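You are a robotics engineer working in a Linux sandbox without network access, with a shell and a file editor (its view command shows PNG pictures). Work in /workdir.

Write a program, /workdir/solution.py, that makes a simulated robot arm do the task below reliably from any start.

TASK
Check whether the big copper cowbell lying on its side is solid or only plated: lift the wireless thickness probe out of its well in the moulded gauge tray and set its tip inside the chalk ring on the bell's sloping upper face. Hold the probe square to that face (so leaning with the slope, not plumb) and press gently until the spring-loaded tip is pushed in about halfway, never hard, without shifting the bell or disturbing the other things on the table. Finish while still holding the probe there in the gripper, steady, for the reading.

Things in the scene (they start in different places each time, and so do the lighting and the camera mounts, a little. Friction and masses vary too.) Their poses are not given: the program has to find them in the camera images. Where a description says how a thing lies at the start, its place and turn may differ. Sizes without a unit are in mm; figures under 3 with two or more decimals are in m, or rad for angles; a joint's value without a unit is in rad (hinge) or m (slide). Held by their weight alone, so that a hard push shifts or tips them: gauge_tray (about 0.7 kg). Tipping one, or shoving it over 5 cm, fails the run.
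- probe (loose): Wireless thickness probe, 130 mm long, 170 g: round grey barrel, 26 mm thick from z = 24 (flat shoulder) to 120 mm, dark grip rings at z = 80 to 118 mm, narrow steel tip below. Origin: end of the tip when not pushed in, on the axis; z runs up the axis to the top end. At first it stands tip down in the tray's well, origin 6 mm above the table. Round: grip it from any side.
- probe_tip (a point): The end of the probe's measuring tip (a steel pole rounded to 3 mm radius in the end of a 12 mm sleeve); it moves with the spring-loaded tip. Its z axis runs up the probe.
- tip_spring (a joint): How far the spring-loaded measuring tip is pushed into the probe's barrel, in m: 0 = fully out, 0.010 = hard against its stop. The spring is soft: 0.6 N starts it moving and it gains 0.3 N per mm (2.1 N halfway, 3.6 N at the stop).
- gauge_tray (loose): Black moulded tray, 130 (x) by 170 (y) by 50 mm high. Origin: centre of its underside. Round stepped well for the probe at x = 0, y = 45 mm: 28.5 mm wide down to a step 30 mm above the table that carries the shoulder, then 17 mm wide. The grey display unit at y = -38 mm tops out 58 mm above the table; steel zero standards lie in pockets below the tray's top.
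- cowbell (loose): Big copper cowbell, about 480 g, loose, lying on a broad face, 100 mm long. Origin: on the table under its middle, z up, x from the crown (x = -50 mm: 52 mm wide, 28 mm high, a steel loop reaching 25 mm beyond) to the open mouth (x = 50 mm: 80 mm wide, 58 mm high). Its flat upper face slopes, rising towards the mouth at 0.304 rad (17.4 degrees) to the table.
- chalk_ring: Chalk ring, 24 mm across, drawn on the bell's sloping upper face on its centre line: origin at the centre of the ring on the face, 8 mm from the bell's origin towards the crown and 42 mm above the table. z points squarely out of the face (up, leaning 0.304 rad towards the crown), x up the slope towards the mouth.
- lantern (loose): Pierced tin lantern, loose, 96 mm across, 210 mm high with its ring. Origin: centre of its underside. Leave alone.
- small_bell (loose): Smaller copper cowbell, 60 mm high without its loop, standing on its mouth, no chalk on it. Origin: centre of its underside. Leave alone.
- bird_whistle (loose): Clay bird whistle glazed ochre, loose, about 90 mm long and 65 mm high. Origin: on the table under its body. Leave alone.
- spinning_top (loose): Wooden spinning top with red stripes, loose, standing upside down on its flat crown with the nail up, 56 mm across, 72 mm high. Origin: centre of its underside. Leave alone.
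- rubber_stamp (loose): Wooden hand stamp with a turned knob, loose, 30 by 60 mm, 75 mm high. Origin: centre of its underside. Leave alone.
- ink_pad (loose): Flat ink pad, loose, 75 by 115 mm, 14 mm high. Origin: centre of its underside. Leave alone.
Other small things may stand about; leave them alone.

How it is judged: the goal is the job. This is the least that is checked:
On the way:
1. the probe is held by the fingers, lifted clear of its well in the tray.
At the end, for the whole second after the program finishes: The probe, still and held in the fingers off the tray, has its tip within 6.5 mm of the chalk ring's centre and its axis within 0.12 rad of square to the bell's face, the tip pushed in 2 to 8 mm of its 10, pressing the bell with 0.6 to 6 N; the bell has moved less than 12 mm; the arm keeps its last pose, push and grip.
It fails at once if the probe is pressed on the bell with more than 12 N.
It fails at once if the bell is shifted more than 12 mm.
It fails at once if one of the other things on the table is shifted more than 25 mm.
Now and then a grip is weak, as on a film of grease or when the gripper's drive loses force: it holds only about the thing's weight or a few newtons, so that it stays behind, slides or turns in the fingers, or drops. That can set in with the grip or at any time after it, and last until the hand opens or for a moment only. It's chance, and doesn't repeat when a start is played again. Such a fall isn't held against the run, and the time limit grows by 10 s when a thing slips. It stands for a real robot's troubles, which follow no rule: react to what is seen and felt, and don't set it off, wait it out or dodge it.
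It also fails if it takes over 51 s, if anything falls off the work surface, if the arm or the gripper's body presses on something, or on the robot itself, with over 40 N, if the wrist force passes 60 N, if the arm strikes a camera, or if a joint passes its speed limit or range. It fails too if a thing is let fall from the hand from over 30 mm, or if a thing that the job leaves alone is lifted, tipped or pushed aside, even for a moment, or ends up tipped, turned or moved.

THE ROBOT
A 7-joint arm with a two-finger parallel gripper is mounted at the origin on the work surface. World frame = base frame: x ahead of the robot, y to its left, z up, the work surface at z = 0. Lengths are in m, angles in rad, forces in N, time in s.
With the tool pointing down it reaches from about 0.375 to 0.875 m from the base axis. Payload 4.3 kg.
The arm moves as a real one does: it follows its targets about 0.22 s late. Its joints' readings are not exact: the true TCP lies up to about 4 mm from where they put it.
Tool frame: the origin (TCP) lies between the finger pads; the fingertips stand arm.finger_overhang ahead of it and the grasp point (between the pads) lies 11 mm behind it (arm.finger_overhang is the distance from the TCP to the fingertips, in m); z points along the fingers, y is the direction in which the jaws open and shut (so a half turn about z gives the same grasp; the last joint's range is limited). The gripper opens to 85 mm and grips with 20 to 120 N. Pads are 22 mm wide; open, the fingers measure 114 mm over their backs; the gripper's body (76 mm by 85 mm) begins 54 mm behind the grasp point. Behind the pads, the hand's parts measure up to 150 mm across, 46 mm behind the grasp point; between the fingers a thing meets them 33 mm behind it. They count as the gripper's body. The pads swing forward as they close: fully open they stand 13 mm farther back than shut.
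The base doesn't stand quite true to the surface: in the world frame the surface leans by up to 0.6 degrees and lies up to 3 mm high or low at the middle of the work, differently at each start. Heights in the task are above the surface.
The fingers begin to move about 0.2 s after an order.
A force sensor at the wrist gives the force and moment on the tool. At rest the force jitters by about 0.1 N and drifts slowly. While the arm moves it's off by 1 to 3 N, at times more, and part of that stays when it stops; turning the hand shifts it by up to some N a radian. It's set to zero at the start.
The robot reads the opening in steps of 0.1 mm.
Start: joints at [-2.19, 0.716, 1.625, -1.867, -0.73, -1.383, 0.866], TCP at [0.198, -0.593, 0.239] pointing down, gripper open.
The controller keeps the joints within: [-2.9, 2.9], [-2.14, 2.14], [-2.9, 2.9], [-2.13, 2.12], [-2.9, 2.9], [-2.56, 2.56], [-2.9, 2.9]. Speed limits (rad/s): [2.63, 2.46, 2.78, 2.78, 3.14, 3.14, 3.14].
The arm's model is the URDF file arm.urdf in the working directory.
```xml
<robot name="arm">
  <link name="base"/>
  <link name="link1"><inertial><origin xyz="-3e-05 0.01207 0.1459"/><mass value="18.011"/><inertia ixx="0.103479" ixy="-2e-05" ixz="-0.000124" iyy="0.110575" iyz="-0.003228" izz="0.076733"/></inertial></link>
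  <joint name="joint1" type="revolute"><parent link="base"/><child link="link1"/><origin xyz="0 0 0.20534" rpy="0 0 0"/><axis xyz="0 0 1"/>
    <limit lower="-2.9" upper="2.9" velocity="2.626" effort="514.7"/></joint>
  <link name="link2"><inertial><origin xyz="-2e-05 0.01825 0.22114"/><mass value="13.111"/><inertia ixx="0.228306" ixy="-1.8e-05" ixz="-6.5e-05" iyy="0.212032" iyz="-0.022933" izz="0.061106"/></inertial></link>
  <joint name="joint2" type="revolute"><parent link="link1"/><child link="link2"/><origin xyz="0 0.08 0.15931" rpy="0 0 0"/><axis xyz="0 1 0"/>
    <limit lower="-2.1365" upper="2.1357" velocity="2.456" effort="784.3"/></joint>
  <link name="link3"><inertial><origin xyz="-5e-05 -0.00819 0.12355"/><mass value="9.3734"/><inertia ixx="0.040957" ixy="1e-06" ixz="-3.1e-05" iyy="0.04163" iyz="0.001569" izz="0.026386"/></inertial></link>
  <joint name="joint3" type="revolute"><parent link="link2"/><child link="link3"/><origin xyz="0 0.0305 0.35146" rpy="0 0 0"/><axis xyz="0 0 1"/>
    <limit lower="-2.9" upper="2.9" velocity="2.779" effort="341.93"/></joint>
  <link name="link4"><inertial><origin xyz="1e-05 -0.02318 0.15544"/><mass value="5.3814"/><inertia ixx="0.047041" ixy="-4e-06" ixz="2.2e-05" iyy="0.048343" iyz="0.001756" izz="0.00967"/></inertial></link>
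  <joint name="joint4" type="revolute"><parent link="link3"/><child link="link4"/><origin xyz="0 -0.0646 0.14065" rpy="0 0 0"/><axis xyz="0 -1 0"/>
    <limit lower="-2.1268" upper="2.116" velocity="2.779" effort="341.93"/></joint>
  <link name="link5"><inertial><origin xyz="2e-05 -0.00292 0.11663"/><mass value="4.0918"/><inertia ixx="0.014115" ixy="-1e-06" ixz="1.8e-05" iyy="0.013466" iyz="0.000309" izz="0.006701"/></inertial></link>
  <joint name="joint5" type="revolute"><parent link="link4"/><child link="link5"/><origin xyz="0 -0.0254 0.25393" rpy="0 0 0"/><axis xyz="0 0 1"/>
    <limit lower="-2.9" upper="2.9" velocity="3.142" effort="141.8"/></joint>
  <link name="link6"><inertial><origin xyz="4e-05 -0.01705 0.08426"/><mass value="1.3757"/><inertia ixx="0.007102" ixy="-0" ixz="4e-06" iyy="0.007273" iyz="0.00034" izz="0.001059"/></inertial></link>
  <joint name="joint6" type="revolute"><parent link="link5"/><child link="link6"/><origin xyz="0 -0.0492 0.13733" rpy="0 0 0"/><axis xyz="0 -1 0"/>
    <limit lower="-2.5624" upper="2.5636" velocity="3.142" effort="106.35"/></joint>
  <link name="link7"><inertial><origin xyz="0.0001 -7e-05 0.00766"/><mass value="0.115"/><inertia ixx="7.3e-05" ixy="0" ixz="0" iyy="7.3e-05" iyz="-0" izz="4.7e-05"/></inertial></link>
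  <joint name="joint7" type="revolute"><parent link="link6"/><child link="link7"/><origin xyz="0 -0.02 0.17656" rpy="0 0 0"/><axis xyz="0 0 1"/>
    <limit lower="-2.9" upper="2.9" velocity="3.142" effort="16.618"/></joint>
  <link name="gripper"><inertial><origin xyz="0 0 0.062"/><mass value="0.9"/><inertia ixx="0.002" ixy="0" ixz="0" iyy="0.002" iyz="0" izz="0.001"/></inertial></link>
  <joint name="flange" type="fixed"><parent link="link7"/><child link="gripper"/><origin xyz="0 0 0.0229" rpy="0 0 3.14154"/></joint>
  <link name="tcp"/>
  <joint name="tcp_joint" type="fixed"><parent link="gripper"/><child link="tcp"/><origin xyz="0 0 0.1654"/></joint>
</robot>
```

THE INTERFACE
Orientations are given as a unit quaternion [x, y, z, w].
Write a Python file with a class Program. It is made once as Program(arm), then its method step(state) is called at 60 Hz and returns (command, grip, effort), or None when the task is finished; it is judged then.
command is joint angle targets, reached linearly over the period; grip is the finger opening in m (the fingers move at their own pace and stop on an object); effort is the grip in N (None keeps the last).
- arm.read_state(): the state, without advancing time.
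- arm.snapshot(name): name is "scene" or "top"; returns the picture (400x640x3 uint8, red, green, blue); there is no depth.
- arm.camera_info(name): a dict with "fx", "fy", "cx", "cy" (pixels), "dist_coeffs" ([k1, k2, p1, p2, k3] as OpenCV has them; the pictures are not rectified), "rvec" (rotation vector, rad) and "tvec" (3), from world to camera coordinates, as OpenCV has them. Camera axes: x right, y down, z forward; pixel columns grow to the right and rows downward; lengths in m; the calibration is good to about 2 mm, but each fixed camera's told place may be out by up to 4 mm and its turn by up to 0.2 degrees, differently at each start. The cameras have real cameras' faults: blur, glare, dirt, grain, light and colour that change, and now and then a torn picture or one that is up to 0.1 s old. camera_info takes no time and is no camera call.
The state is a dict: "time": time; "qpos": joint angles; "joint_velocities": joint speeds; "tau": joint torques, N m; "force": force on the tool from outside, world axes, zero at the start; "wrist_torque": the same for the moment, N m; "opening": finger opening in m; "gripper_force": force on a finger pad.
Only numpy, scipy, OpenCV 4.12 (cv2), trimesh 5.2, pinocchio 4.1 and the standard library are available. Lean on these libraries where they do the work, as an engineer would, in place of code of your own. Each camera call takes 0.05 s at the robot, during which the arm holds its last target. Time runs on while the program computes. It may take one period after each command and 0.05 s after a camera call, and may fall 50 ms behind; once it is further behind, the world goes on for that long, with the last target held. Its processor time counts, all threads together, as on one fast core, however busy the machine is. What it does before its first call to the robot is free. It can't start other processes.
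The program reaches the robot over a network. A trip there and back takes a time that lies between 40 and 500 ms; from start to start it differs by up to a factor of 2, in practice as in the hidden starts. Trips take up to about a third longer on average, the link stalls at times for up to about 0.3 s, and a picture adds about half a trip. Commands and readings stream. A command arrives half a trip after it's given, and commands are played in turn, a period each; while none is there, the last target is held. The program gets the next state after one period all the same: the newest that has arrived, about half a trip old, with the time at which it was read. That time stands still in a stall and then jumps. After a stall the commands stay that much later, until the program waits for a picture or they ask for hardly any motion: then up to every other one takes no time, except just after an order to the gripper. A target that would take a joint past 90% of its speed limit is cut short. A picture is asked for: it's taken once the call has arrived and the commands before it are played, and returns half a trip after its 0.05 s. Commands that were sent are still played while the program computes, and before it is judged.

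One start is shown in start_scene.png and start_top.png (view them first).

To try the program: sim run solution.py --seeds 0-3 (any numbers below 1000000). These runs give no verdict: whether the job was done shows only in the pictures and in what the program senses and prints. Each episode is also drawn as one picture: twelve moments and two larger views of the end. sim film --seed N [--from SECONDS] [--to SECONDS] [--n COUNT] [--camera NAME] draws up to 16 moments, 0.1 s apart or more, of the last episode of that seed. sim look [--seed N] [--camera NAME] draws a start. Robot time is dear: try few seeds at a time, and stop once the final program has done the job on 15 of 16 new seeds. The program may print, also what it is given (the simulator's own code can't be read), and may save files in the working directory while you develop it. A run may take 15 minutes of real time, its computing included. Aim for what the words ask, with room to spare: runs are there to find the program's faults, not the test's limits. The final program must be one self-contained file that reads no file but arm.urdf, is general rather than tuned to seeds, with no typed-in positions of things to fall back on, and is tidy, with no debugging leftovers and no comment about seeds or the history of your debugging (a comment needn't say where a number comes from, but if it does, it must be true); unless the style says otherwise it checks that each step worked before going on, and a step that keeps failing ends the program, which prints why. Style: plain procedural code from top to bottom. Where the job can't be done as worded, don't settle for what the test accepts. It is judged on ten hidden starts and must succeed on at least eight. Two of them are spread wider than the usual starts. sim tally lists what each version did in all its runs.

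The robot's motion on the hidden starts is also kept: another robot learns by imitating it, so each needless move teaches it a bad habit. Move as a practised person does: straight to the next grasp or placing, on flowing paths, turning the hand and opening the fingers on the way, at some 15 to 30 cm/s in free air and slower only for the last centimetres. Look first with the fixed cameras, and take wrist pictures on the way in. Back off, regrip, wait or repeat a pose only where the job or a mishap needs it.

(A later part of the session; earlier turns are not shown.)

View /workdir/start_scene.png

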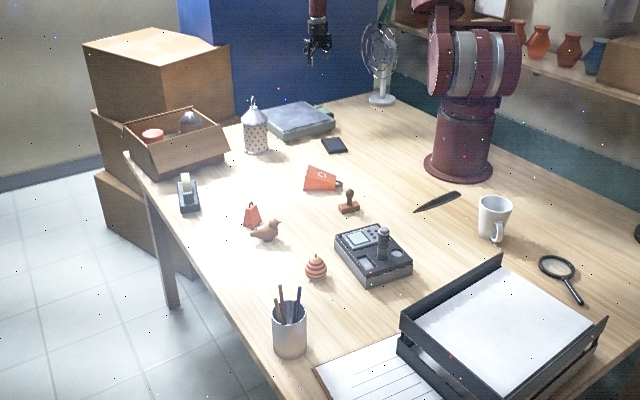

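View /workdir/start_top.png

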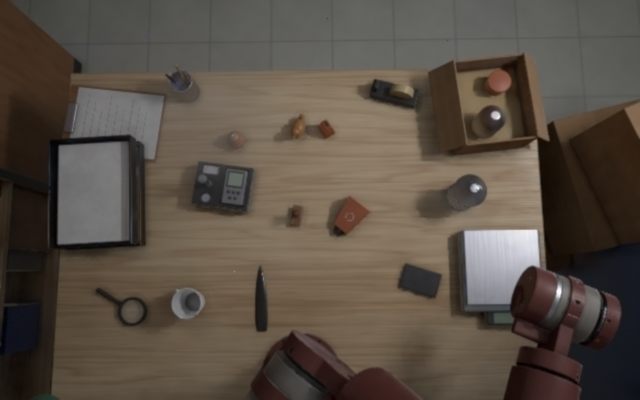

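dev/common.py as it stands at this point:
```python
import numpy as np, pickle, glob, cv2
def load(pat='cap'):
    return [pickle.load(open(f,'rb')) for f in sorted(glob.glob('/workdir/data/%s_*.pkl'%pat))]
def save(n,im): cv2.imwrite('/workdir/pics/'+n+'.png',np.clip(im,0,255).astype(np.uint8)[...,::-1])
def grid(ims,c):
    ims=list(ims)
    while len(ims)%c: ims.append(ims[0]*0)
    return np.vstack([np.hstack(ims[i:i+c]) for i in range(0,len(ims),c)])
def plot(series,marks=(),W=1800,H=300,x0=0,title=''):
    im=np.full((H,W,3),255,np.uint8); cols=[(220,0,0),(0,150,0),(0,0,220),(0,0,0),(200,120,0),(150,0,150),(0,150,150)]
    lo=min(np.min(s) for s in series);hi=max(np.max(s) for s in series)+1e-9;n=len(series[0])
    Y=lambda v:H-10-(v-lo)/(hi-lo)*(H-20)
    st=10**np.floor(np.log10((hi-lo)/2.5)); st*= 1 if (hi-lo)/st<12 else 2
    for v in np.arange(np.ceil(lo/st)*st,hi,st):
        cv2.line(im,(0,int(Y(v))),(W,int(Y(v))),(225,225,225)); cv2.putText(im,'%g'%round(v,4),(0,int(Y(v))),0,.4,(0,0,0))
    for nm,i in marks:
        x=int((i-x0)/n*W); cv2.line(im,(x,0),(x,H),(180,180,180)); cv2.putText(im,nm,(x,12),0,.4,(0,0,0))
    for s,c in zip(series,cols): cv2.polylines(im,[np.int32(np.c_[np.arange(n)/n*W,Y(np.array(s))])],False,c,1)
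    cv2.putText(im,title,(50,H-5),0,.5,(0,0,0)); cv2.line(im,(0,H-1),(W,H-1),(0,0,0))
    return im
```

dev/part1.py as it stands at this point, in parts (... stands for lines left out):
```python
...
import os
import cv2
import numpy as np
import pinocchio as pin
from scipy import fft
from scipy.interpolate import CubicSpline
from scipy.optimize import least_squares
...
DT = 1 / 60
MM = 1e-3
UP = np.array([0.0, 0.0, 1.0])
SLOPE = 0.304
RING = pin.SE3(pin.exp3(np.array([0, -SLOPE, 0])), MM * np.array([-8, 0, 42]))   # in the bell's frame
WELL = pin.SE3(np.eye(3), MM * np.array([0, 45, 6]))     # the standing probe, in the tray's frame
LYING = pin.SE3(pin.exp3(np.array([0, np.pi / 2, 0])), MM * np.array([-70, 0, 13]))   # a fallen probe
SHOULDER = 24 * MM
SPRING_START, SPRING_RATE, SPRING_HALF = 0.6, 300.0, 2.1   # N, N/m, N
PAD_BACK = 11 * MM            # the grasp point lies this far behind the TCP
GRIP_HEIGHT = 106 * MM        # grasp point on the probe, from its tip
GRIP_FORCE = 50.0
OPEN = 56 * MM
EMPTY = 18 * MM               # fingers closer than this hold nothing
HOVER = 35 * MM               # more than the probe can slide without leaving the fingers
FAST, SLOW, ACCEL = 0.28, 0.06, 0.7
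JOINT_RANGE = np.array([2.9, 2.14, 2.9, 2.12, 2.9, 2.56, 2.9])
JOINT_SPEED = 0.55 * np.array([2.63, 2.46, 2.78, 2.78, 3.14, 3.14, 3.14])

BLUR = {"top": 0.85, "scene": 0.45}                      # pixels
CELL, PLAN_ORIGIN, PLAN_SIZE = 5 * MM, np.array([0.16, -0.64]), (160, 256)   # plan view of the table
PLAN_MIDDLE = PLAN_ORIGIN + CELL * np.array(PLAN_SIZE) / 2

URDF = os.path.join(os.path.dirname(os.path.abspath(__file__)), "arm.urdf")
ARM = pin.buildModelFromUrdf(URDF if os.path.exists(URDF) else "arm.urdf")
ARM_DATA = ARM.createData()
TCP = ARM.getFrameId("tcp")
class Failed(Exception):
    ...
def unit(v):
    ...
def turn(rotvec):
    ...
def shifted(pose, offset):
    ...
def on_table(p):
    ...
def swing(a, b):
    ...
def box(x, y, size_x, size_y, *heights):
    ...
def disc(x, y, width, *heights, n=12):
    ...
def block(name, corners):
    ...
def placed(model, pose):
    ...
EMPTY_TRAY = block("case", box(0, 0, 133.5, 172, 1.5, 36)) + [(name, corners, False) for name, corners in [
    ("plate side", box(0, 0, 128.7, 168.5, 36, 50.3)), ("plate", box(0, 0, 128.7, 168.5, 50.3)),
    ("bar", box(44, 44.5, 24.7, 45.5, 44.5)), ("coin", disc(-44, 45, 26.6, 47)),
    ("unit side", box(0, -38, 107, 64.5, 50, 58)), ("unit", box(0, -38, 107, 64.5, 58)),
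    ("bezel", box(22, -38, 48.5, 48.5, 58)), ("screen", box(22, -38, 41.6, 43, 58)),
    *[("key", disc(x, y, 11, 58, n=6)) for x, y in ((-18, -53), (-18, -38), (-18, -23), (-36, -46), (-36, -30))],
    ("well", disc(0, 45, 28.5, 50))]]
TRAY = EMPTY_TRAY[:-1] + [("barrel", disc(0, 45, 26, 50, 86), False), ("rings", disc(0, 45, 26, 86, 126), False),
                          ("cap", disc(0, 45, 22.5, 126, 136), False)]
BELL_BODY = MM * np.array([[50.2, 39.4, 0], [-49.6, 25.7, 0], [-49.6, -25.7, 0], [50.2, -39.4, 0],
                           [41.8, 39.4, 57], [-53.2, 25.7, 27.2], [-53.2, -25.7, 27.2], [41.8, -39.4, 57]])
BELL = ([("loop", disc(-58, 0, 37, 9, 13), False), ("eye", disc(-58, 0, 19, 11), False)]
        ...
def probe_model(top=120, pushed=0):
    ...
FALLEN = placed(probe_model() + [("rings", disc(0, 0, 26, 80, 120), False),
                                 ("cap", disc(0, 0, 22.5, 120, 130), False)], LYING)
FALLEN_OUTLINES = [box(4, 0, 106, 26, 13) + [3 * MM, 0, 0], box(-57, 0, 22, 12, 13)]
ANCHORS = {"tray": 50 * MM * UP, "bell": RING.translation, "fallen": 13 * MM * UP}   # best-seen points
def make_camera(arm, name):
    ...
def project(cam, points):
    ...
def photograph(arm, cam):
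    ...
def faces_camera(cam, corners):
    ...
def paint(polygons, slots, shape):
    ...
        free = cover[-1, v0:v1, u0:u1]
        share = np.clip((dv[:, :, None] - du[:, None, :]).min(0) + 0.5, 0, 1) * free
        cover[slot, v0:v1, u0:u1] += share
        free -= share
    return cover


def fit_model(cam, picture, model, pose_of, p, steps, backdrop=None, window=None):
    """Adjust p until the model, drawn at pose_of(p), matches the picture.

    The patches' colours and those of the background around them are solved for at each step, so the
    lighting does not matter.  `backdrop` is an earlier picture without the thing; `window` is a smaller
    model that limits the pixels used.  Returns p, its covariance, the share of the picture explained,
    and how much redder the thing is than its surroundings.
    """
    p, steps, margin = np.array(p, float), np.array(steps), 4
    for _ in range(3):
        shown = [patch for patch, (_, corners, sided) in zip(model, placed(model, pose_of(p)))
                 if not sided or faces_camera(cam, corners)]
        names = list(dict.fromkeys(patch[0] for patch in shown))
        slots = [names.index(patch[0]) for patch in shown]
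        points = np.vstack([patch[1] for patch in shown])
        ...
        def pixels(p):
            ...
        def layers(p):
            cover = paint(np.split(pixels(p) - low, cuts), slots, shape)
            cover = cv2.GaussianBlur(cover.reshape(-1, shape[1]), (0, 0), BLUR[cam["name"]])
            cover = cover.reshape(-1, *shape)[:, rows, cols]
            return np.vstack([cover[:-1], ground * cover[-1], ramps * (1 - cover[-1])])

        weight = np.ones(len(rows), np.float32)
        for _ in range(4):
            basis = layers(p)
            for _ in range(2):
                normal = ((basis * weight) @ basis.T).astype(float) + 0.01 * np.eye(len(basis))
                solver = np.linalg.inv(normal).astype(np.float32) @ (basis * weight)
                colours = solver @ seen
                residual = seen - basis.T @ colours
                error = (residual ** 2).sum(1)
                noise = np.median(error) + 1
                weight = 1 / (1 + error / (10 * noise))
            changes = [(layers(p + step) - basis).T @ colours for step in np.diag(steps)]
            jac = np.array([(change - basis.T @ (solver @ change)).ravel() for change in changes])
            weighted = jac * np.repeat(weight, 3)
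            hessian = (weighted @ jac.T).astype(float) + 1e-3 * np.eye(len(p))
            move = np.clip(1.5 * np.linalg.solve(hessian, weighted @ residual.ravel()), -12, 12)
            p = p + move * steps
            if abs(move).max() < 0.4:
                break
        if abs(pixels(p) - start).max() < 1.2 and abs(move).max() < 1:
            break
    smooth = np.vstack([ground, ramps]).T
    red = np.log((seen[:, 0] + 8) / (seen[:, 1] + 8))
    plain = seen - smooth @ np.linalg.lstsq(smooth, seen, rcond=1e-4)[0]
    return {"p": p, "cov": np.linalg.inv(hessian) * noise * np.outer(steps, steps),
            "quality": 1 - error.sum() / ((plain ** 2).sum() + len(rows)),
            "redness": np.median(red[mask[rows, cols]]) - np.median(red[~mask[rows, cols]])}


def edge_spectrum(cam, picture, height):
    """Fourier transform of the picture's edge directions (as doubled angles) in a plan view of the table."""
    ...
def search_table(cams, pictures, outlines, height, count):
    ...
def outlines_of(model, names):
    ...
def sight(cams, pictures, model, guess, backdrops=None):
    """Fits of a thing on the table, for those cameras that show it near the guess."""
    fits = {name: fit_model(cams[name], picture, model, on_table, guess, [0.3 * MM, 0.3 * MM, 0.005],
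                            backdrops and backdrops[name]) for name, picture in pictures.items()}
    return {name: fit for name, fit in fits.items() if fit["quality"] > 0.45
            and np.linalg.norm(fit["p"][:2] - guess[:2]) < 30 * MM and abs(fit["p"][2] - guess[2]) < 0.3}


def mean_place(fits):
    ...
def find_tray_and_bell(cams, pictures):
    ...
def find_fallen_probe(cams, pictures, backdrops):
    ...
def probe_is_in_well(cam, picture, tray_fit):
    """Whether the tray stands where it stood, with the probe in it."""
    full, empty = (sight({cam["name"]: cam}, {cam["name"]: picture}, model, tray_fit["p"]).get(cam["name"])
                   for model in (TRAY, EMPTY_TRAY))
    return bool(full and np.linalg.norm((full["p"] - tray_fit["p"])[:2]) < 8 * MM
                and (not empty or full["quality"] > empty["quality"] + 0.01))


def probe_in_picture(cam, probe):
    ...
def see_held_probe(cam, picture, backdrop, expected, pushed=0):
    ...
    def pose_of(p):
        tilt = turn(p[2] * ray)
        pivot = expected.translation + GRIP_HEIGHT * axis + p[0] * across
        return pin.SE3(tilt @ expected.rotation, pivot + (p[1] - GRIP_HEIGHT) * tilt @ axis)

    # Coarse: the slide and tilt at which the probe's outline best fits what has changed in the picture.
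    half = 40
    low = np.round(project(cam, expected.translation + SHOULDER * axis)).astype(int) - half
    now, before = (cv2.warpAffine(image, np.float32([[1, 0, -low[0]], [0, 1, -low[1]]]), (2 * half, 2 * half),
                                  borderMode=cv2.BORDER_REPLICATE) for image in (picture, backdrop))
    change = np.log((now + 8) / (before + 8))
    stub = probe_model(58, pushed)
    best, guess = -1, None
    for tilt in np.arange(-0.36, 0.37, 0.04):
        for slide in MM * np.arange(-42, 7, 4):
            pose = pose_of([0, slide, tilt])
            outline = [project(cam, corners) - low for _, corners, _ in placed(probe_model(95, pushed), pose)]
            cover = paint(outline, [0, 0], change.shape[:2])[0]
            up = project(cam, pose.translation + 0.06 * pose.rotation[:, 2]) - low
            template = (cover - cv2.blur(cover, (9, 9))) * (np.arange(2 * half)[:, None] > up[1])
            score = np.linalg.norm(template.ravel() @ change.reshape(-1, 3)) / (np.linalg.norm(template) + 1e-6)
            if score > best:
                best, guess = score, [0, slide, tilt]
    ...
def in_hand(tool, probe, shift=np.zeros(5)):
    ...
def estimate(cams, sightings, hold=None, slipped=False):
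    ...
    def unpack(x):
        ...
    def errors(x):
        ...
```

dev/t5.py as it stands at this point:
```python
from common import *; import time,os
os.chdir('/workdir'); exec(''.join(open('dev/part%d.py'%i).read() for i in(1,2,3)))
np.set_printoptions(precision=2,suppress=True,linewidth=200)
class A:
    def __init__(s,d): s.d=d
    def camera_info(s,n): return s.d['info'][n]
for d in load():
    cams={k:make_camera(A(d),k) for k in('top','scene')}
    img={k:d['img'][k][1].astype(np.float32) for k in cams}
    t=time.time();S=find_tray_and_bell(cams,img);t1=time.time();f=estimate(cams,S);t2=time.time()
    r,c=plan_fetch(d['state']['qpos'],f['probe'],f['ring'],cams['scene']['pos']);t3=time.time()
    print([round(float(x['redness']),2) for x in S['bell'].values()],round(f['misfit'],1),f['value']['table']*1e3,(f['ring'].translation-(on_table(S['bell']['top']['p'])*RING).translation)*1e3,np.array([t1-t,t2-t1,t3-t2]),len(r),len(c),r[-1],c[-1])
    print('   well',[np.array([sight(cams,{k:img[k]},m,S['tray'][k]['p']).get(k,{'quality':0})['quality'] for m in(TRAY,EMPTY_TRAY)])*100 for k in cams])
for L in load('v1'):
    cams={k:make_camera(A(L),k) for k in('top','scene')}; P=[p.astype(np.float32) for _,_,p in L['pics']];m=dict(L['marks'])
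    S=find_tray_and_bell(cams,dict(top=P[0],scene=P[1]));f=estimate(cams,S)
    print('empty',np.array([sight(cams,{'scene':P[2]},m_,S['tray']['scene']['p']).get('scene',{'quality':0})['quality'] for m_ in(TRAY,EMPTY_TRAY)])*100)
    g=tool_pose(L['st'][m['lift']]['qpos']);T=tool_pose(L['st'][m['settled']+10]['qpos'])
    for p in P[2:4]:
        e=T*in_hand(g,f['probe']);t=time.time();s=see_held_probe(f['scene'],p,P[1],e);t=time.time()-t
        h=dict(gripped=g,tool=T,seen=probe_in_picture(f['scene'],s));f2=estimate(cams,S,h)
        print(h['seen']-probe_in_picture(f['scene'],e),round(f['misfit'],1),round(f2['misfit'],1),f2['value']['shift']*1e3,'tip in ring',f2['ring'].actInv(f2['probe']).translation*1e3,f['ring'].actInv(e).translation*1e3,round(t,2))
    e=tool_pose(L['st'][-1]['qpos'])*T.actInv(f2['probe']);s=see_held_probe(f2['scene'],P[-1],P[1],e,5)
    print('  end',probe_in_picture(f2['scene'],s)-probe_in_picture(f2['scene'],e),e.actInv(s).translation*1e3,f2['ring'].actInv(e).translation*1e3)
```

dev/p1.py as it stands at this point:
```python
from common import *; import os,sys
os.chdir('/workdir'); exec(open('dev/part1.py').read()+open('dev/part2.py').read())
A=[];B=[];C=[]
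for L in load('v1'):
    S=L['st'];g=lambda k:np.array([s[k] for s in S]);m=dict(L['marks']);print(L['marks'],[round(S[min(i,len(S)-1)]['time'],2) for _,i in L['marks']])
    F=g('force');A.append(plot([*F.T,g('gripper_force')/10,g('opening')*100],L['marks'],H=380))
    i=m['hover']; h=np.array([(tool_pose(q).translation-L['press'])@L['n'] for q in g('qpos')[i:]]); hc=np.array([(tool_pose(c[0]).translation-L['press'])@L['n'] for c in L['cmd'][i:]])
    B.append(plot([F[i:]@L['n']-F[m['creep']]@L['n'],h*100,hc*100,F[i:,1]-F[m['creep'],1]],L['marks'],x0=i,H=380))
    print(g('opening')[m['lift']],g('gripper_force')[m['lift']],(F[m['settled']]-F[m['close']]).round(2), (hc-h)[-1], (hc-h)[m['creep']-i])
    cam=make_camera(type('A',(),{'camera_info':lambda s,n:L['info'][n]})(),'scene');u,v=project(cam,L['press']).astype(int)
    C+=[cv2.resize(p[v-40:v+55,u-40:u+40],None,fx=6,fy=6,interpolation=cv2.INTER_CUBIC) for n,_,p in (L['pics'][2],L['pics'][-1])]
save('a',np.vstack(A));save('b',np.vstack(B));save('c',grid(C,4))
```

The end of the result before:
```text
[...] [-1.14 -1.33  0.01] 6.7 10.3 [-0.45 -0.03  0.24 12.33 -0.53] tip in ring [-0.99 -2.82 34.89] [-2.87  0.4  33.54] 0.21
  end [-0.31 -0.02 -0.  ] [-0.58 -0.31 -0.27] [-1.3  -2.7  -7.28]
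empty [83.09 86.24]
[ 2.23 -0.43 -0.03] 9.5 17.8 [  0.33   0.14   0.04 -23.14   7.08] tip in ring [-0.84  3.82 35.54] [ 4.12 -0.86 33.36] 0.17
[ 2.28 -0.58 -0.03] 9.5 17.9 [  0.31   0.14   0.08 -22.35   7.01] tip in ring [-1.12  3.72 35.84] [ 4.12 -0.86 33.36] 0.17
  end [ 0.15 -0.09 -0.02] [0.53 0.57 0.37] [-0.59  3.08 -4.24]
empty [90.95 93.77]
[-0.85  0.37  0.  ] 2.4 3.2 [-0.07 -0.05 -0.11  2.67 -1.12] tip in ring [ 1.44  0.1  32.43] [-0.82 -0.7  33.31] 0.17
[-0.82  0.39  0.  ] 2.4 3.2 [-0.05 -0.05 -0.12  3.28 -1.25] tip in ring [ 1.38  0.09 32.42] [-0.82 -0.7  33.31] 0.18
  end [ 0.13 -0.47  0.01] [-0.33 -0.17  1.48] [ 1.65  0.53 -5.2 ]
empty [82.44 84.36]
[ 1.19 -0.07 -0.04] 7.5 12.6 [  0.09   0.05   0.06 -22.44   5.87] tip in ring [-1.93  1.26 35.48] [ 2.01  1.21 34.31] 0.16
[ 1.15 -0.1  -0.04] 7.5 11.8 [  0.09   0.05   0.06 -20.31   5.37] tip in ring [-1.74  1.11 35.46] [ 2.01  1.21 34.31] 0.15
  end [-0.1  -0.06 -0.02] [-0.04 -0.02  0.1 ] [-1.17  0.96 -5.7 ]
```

```bash
cd /workdir/dev; python - <<'E'
s=open('part1.py').read()
def rep(a,b):
    global s
    assert s.count(a)==1,a
    s=s.replace(a,b)
rep('''    full, empty = (sight({cam["name"]: cam}, {cam["name"]: picture}, model, tray_fit["p"]).get(cam["name"])
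                   for model in (TRAY, EMPTY_TRAY))
    return bool(full and np.linalg.norm((full["p"] - tray_fit["p"])[:2]) < 8 * MM
                and (not empty or full["quality"] > empty["quality"] + 0.01))
''','''    full, empty = (fit_model(cam, picture, model, on_table, tray_fit["p"], FIT_STEPS, window=TRAY)
                   for model in (TRAY, EMPTY_TRAY))
    return np.linalg.norm((full["p"] - tray_fit["p"])[:2]) < 8 * MM and full["quality"] > empty["quality"] + 0.01
''')
s=s.replace('[0.3 * MM, 0.3 * MM, 0.005]','FIT_STEPS')
rep('CELL, PLAN_ORIGIN, PLAN_SIZE =','FIT_STEPS = np.array([0.3 * MM, 0.3 * MM, 0.005])        # for the derivatives of two shifts and a turn\nCELL, PLAN_ORIGIN, PLAN_SIZE =')
rep('def fit_model(cam, picture, model, pose_of, p, steps, ','def fit_model(cam, picture, model, pose_of, p, ')
rep('p, steps, margin = np.array(p, float), np.array(steps), 4','p, margin = np.array(p, float), 4')
s=s.replace('np.diag(steps)','np.diag(FIT_STEPS)').replace('move * steps','move * FIT_STEPS').replace('np.outer(steps, steps)','np.outer(FIT_STEPS, FIT_STEPS)')
rep('guess, FIT_STEPS,\n                            backdrops and backdrops[name]) for name','guess, backdrops and backdrops[name])\n            for name')
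rep('tray_fit["p"], FIT_STEPS, ','tray_fit["p"], '); rep('pose_of, p, FIT_STEPS, ','pose_of, p, ')
open('part1.py','w').write(s)
E
cat > spin.py <<'E'

def measure_bell(job):
    yield from settle(job)
    T=tool_pose(job['q']); P=T*job['held']; n=P.rotation[:,2]; LOG['gripped']=job['gripped'].homogeneous; LOG['views']=[]; LOG['sight']=job['sightings']
    q=job['q'].copy(); sg=-1 if q[6]>0 else 1
    for k in range(5):
        if k:
            for s in np.linspace(0,1,30):
                job['q']=q+np.array([0]*6+[sg*(k-1+s*s*(3-2*s))*np.pi/4]); yield from tick(job)
        for i in range(30): yield from tick(job)
        p=photograph(job['arm'],job['cams']['scene']); LOG['views'].append((job['arm'].read_state()['qpos'],p))
    return True
E
(cat part1.py part2.py part3.py spin.py logger.py; echo "TAG='spin'") > ../try.py; cd ..; sim run try.py --seeds 0-5 | grep -v drawn
cd dev; cat > t6.py <<'E'
from common import *; import time,os
os.chdir('/workdir'); exec(''.join(open('dev/part%d.py'%i).read() for i in(1,2,3)))
np.set_printoptions(precision=2,suppress=True,linewidth=200)
class A:
    def __init__(s,d): s.d=d
    def camera_info(s,n): return s.d['info'][n]
for L in load('spin'):
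    if 'views' not in L: continue
    cams={k:make_camera(A(L),k) for k in('top','scene')}; B=L['pics'][1][2].astype(np.float32); S=L['sight']; f=estimate(cams,S); g=pin.SE3(L['gripped'])
    M=[];Ts=[]
    for q,p in L['views']:
        T=tool_pose(q);Ts.append(T);M.append(probe_in_picture(f['scene'],see_held_probe(f['scene'],p,B,T*in_hand(g,f['probe']))))
    def r(x): return np.concatenate([(probe_in_picture(f['scene'],T*in_hand(g,f['probe'],np.array([x[0],x[1],0,x[2],x[3]])))+x[4:]-m)/[.15,.3,.01] for T,m in zip(Ts,M)])
    s=least_squares(r,np.zeros(7),x_scale=[1e-3,1e-3,.01,.01,1,1,.01]);x=s.x
    H=in_hand(g,f['probe'],np.array([x[0],x[1],0,x[2],x[3]]));H0=in_hand(g,f['probe'])
    e=estimate(cams,S,dict(gripped=g,tool=Ts[0],seen=M[0]))
    F=np.array([z['force'] for z in L['st']]);G=np.array([z['gripper_force'] for z in L['st']]);i=np.argmax(G>20)
    print('shift',x[:4]*1e3,'tip',(H.translation-H0.translation)[:2]*1e3,'img',x[4:],'rms',np.sqrt((s.fun**2).mean()).round(2),'est',e['value']['shift'][[0,1,3,4]]*1e3,'F',g.rotation.T@F[i+12],np.round(abs(F[i-5:i+5,:2]).max(),1))
for d in load():
    cams={k:make_camera(A(d),k) for k in('top','scene')}
    img={k:d['img'][k][1].astype(np.float32) for k in cams};S=find_tray_and_bell(cams,img)
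    print('well',[np.diff([fit_model(cams[k],img[k],m,on_table,S['tray'][k]['p'],window=TRAY)['quality'] for m in(EMPTY_TRAY,TRAY)])*100 for k in cams])
for L in load('spin'):
    cams={k:make_camera(A(L),k) for k in('top','scene')};k='scene'
    print('empty',np.diff([fit_model(cams[k],L['views'][0][1],m,on_table,L['sight']['tray'][k]['p'],window=TRAY)['quality'] for m in(EMPTY_TRAY,TRAY)])*100)
E
OMP_NUM_THREADS=1 python t6.py
```

```text
seed 0: ran (16.12 s, 0.32 s of it while the program computed)
  peaks (forces smoothed over 0.04 s; joint_speed as a share of its limit): {'wrist_N': 16.39, 'joint_speed': 0.61}
  printed:
    done: the probe is held on the ring, its tip half in
    54184961.pkl
seed 1: ran (15.08 s, 0.27 s of it while the program computed)
  peaks (forces smoothed over 0.04 s; joint_speed as a share of its limit): {'wrist_N': 12.05, 'joint_speed': 0.61}
  printed:
    done: the probe is held on the ring, its tip half in
    55864851.pkl
seed 2: ran (15.4 s, 0.3 s of it while the program computed)
  peaks (forces smoothed over 0.04 s; joint_speed as a share of its limit): {'wrist_N': 13.29, 'joint_speed': 0.61}
  printed:
    done: the probe is held on the ring, its tip half in
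    68295763.pkl
seed 3: ran (14.18 s, 0.24 s of it while the program computed)
  peaks (forces smoothed over 0.04 s; joint_speed as a share of its limit): {'wrist_N': 14.11, 'joint_speed': 0.61}
  printed:
    done: the probe is held on the ring, its tip half in
    37436687.pkl
seed 4: ran (15.72 s, 0.22 s of it while the program computed)
  peaks (forces smoothed over 0.04 s; joint_speed as a share of its limit): {'wrist_N': 9.49, 'joint_speed': 0.61}
  printed:
    done: the probe is held on the ring, its tip half in
    16259284.pkl
seed 5: ran (14.72 s, 0.25 s of it while the program computed)
  peaks (forces smoothed over 0.04 s; joint_speed as a share of its limit): {'wrist_N': 13.53, 'joint_speed': 0.61}
  printed:
    done: the probe is held on the ring, its tip half in
    96522378.pkl
6 run
shift [ 4.02 -0.65 -9.52  4.79] tip [-5.04 -0.14] img [-1.97 -0.84  0.01] rms 0.22 est [-0.13 -0.06 -2.23  0.  ] F [ -0.78   0.64 -14.09] 1.8
shift [  0.55   0.33 -37.88  -6.18] tip [-4.6  -0.34] img [-0.19  0.05  0.01] rms 0.34 est [  0.24   0.03 -15.55   2.23] F [0.45 5.1  0.03] 8.5
shift [ -2.65   0.32  -1.72 -15.05] tip [ 2.47 -1.29] img [ 0.08 -0.75  0.  ] rms 0.46 est [-0.43 -0.04 12.06 -0.74] F [ -1.11  -0.44 -11.98] 3.5
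shift [  1.89  -0.32 -10.12  -1.14] tip [-2.97 -0.44] img [ 0.84 -0.53  0.  ] rms 0.26 est [ 0.32  0.11 -5.25  1.36] F [ -1.17   0.62 -16.24] 1.2
shift [ 1.45 -0.32 -9.7   2.06] tip [-2.48 -0.1 ] img [ 0.77 -1.22 -0.02] rms 0.6 est [ -0.04   0.05 -14.92   4.43] F [-0.64  2.16 -9.17] 3.8
shift [  2.26  -0.36  -8.24 -14.9 ] tip [-3.14 -1.96] img [-1.47 -0.99  0.02] rms 0.4 est [-0.03 -0.05 13.27 -3.28] F [ -0.29  -0.45 -13.57] 3.5
well [array([3.2], dtype=float32), array([2.55], dtype=float32)]
well [array([4.71], dtype=float32), array([0.74], dtype=float32)]
well [array([7.55], dtype=float32), array([5.67], dtype=float32)]
well [array([7.36], dtype=float32), array([4.86], dtype=float32)]
well [array([5.26], dtype=float32), array([3.09], dtype=float32)]
well [array([3.99], dtype=float32), array([2.83], dtype=float32)]
well [array([9.91], dtype=float32), array([4.01], dtype=float32)]
well [array([5.12], dtype=float32), array([3.95], dtype=float32)]
well [array([4.97], dtype=float32), array([8.07], dtype=float32)]
well [array([8.58], dtype=float32), array([22.34], dtype=float32)]
well [array([10.77], dtype=float32), array([19.67], dtype=float32)]
well [array([5.84], dtype=float32), array([4.03], dtype=float32)]
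empty [-3.2]
empty [-2.15]
empty [-10.17]
empty [-3.52]
empty [-3.25]
empty [-1.74]
```

```bash
cd /workdir/dev; cat > t7.py <<'E'
from common import *; import time,os
os.chdir('/workdir'); exec(''.join(open('dev/part%d.py'%i).read() for i in(1,2,3)))
np.set_printoptions(precision=2,suppress=True,linewidth=200)
class A:
    def __init__(s,d): s.d=d
    def camera_info(s,n): return s.d['info'][n]
for L in load('spin')+load('v1'):
    cams={k:make_camera(A(L),k) for k in('top','scene')}; P=[p.astype(np.float32) for _,_,p in L['pics']]
    S=find_tray_and_bell(cams,dict(top=P[0],scene=P[1])); f=estimate(cams,S)
    G=np.array([z['gripper_force'] for z in L['st']]);i=np.argmax(G>20);g=tool_pose(L['st'][i+4]['qpos'])
    T=tool_pose(L['st'][L['pics'][2][1]+2]['qpos'])
    m=probe_in_picture(f['scene'],see_held_probe(f['scene'],P[2],P[1],T*in_hand(g,f['probe'])))
    e=estimate(cams,S,dict(gripped=g,tool=T,seen=m));v=e['value']
    gt=shifted(g,v['arm'][:3]+v['arm'][3:6]);w=pin.SE3(turn([*v['table'][1:],0]),np.zeros(3))
    well=on_table(mean_place(S['tray'])+v['tray'])*WELL; pr=gt*in_hand(gt,well,v['shift'])
    o=[]
    for k,p in [('scene',P[2]),('scene',P[3])]+([('top',P[4])] if 'views' not in L else []):
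        a=fit_model(cams[k],p,EMPTY_TRAY,on_table,S['tray'][k]['p']); o.append(((g.rotation.T@((on_table(a['p'])*WELL).translation-(on_table(S['tray'][k]['p'])*WELL).translation))[:2]*1e3,round(float(a['quality']),2)))
    print('pred',(g.rotation.T@(pr*(UP*.034)-well*(UP*.034)))[:2]*1e3,'seen',o,'F',g.rotation.T@L['st'][i+12]['force'])
E
OMP_NUM_THREADS=1 python t7.py
```

```text
pred [-0.01 -2.48] seen [(array([-0.33,  4.8 ]), 0.94), (array([-0.32,  4.81]), 0.94)] F [ -0.78   0.64 -14.09]
pred [-1.38  0.27] seen [(array([ 0.09, -0.04]), 0.84), (array([ 0.08, -0.02]), 0.85)] F [0.45 5.1  0.03]
pred [ 1.31 -0.96] seen [(array([-0.94,  6.51]), 0.94), (array([-0.95,  6.51]), 0.93)] F [ -1.11  -0.43 -11.98]
pred [-0.69  3.07] seen [(array([1.66, 5.23]), 0.87), (array([1.73, 5.15]), 0.86)] F [ -1.17   0.62 -16.24]
pred [-1.02  2.75] seen [(array([1.71, 6.04]), 0.83), (array([1.72, 6.06]), 0.83)] F [-0.64  2.16 -9.17]
pred [ 0.99 -2.53] seen [(array([-3.66,  5.24]), 0.81), (array([-3.15,  5.63]), 0.82)] F [ -0.29  -0.45 -13.57]
pred [1.56 1.28] seen [(array([-1.88,  6.31]), 0.94), (array([-2.06,  6.26]), 0.94), (array([-1.52,  6.39]), 0.96)] F [ -0.71  -1.38 -13.49]
pred [-1.97 -1.04] seen [(array([0.31, 0.82]), 0.86), (array([0.35, 0.82]), 0.86), (array([0.57, 0.64]), 0.84)] F [  0.28   2.01 -14.28]
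pred [ 0.26 -1.23] seen [(array([-0.38,  4.97]), 0.94), (array([-0.39,  4.96]), 0.94), (array([-0.09,  5.27]), 0.94)] F [ -1.16  -0.01 -18.71]
pred [-1.72 -0.27] seen [(array([ 1. , -0.1]), 0.84), (array([ 1.06, -0.12]), 0.84), (array([0.93, 0.01]), 0.75)] F [  0.15   2.73 -10.51]
```

```bash
cd /workdir/dev; cat > p2.py <<'E'
from common import *; import os,sys
os.chdir('/workdir'); exec(open('dev/part1.py').read()+open('dev/part2.py').read())
A=[]
for L in load(sys.argv[1])[:4]:
    S=L['st'];g=lambda k:np.array([s[k] for s in S]);i=np.argmax(g('gripper_force')>20);a,b=i-90,i+100
    P=np.array([tool_pose(q).translation for q in g('qpos')[a:b]]);C=np.array([tool_pose(c[0]).translation for c in L['cmd'][a:b]]);c0=C[90].copy();P-=c0;C-=c0
    cl=lambda x:np.clip(x*1e3,-10,10)
    A.append(np.hstack([plot([cl(P[:,0]),cl(P[:,1]),cl(P[:,2]/10),cl(C[:,2]/10),g('force')[a:b,0],cl(C[:,0])],[('grip',90)],W=1100,H=380),plot(list((g('qpos')[a:b]-L['cmd'][i][0]).clip(-.03,.03).T),W=700,H=380)]))
save('a',np.vstack(A))
E
python p2.py spin
```

View /workdir/pics/a.png

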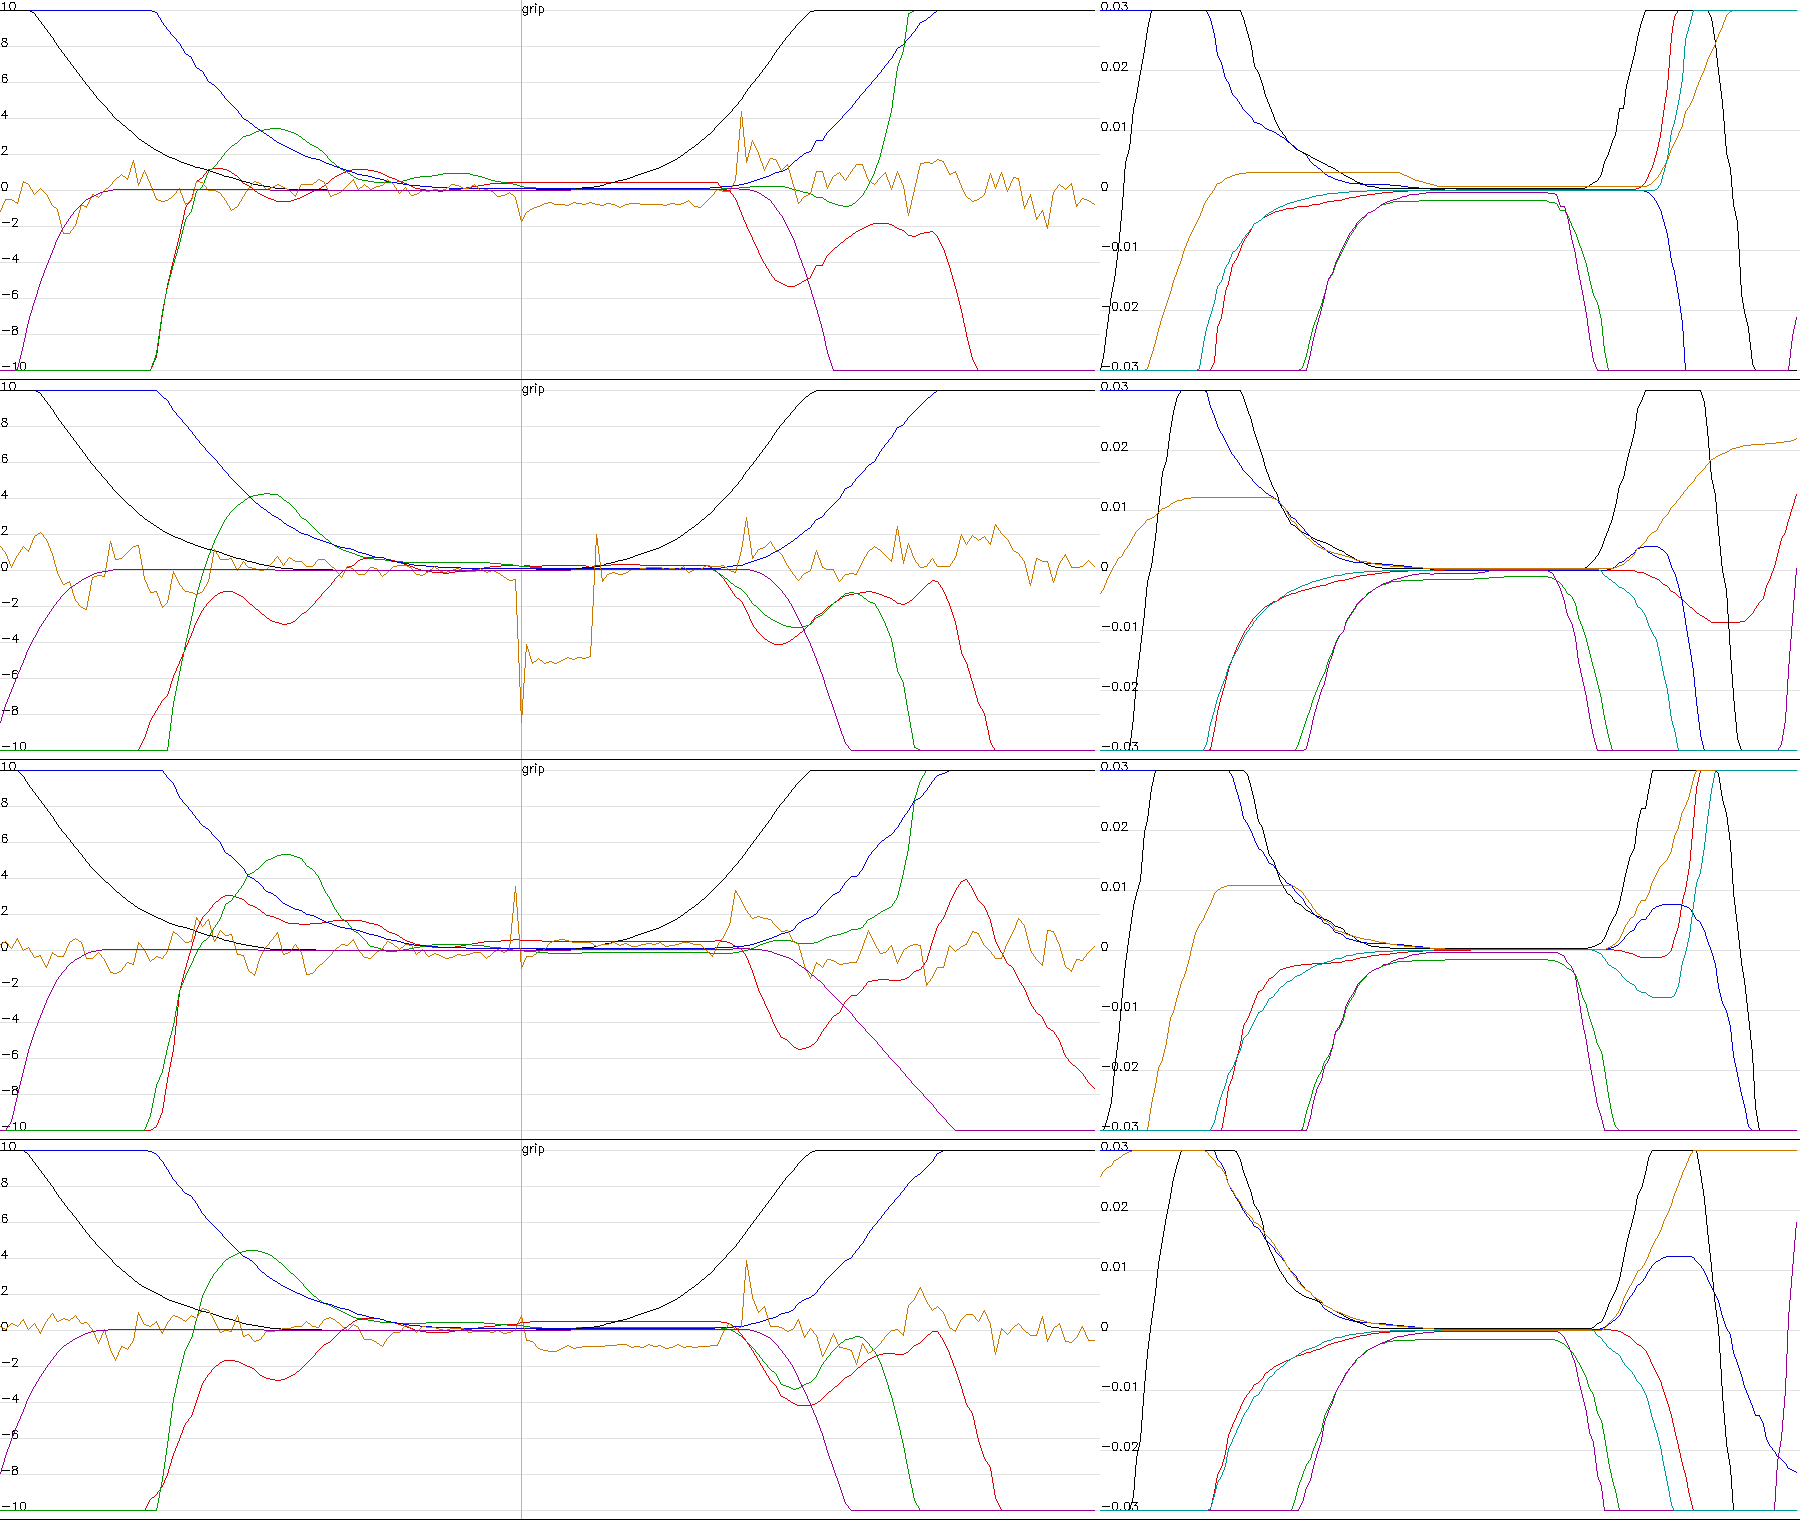

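```bash
cd /workdir/dev; cat > p3.py <<'E'
from common import *; import os,sys
from scipy.ndimage import gaussian_filter1d as gf
np.set_printoptions(precision=2,suppress=True,linewidth=200)
A=[]
for n,L in enumerate(load('spin')):
    S=L['st'];g=lambda k:np.array([s[k] for s in S]);N=L['pics'][2][1];i0=np.argmax(g('gripper_force')>20)
    print('gf',g('gripper_force')[i0:i0+60:4],g('opening')[i0:i0+60:10]*1e3)
    t=g('time')[:N];Q=g('qpos')[:N];C=np.array([c[0] for c in L['cmd'][:N]])
    u,ix=np.unique(t,return_index=True);tt=t[-1]+(np.arange(N)-N+1)/60;Q=np.array([np.interp(tt,u,q[ix]) for q in Q.T]).T
    a=i0-5;V=np.gradient(C,axis=0)*60;Ac=np.gradient(V,axis=0)*60
    sh=lambda X,d:np.array([np.interp(np.arange(N)-d,np.arange(N),x) for x in X.T]).T
    d=min(np.arange(5,40,.25),key=lambda d:((sh(C,d)-Q)[a:]**2).sum())
    E=(sh(C,d)-Q)[a:];v=sh(V,d)[a:];ac=sh(Ac,d)[a:]
    R=[np.linalg.lstsq(np.c_[v[:,j],np.tanh(v[:,j]/.02),ac[:,j]],E[:,j],rcond=None)[0]*1e3 for j in range(7)]
    print(d,'\n',np.array(R).T)
    if n<4: A.append(np.hstack([plot(list(E.T*1e3),W=900,H=380),plot(list(v.T),W=900,H=380)]))
save('a',np.vstack(A))
E
python p3.py
```

View /workdir/pics/a.png

```text
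gf [50.62 48.27 48.22 48.22 48.22 48.22 48.22 48.22 48.89 49.06 49.2  49.19 49.27 49.27 49.28] [24.6 24.6 24.6 24.6 24.6 24.6]
20.75 
 [[  3.49   1.25  -0.13   9.35  14.44 -13.57   0.27]
 [ -1.76   2.67   0.57   2.33   1.63   7.13  -1.81]
 [ -3.64  -1.76  -4.08  -4.24  -4.04  -4.59  -6.12]]
gf [28.43 48.07 48.02 46.29 46.98 47.18 47.17 47.17 42.35 39.43 38.74 38.67 38.6  38.61 38.61] [25.44 24.88 24.74 24.74 24.88 24.88]
21.25 
 [[ -6.45  -8.56 -11.14  -4.81 -14.    -3.55 -15.13]
 [  3.05   0.37   2.78   4.47   4.06   2.34   3.05]
 [ -3.95  -1.72  -3.96  -3.5   -4.77  -5.22  -6.06]]
gf [48.62 48.93 49.06 49.05 49.05 49.05 49.05 49.05 48.83 49.03 49.21 49.23 49.21 49.15 49.15] [24.74 24.74 24.74 24.74 24.74 24.74]
23.0 
 [[ -1.81 -11.37  -4.07   6.38  -7.81  -6.37  -8.68]
 [  1.52   4.07   2.23   2.39   3.33   3.92   3.32]
 [ -3.88  -1.6   -4.2   -3.81  -4.86  -4.73  -6.56]]
gf [49.96 48.41 48.36 48.37 48.38 48.38 48.38 48.38 48.26 49.06 49.23 49.18 49.26 49.33 49.33] [24.74 24.74 24.74 24.74 24.74 24.74]
22.0 
 [[ -0.12  -9.19  -8.66   3.2   -4.97 -12.42  -8.35]
 [  2.4    1.38   2.81   3.48   2.71   6.47   2.6 ]
 [ -3.35  -1.74  -2.55  -3.67  -4.51  -4.74  -6.22]]
gf [48.41 48.41 48.42 48.42 48.42 48.42 48.42 48.42 48.42 49.03 49.36 49.34 49.28 49.23 49.23] [24.74 24.74 24.74 24.74 24.74 24.74]
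22.75 
 [[ -8.18  -9.73  -7.79  -5.1  -11.71  -7.65 -13.64]
 [  5.09   0.3    2.48   5.59   4.05   4.59   3.23]
 [ -3.55  -1.79  -4.16  -3.79  -4.37  -5.04  -6.14]]
gf [48.32 48.65 48.74 48.73 48.73 48.73 48.73 48.73 48.98 49.27 49.28 49.24 49.13 49.13 49.11] [24.74 24.74 24.74 24.74 24.6  24.6 ]
19.75 
 [[ 0.48 -1.88 -7.03  5.73 -0.46 -9.7  -5.91]
 [ 1.14  4.44  2.18  1.87  4.75  3.6   3.08]
 [-3.79 -1.68 -3.63 -3.73 -5.17 -4.91 -6.69]]
```

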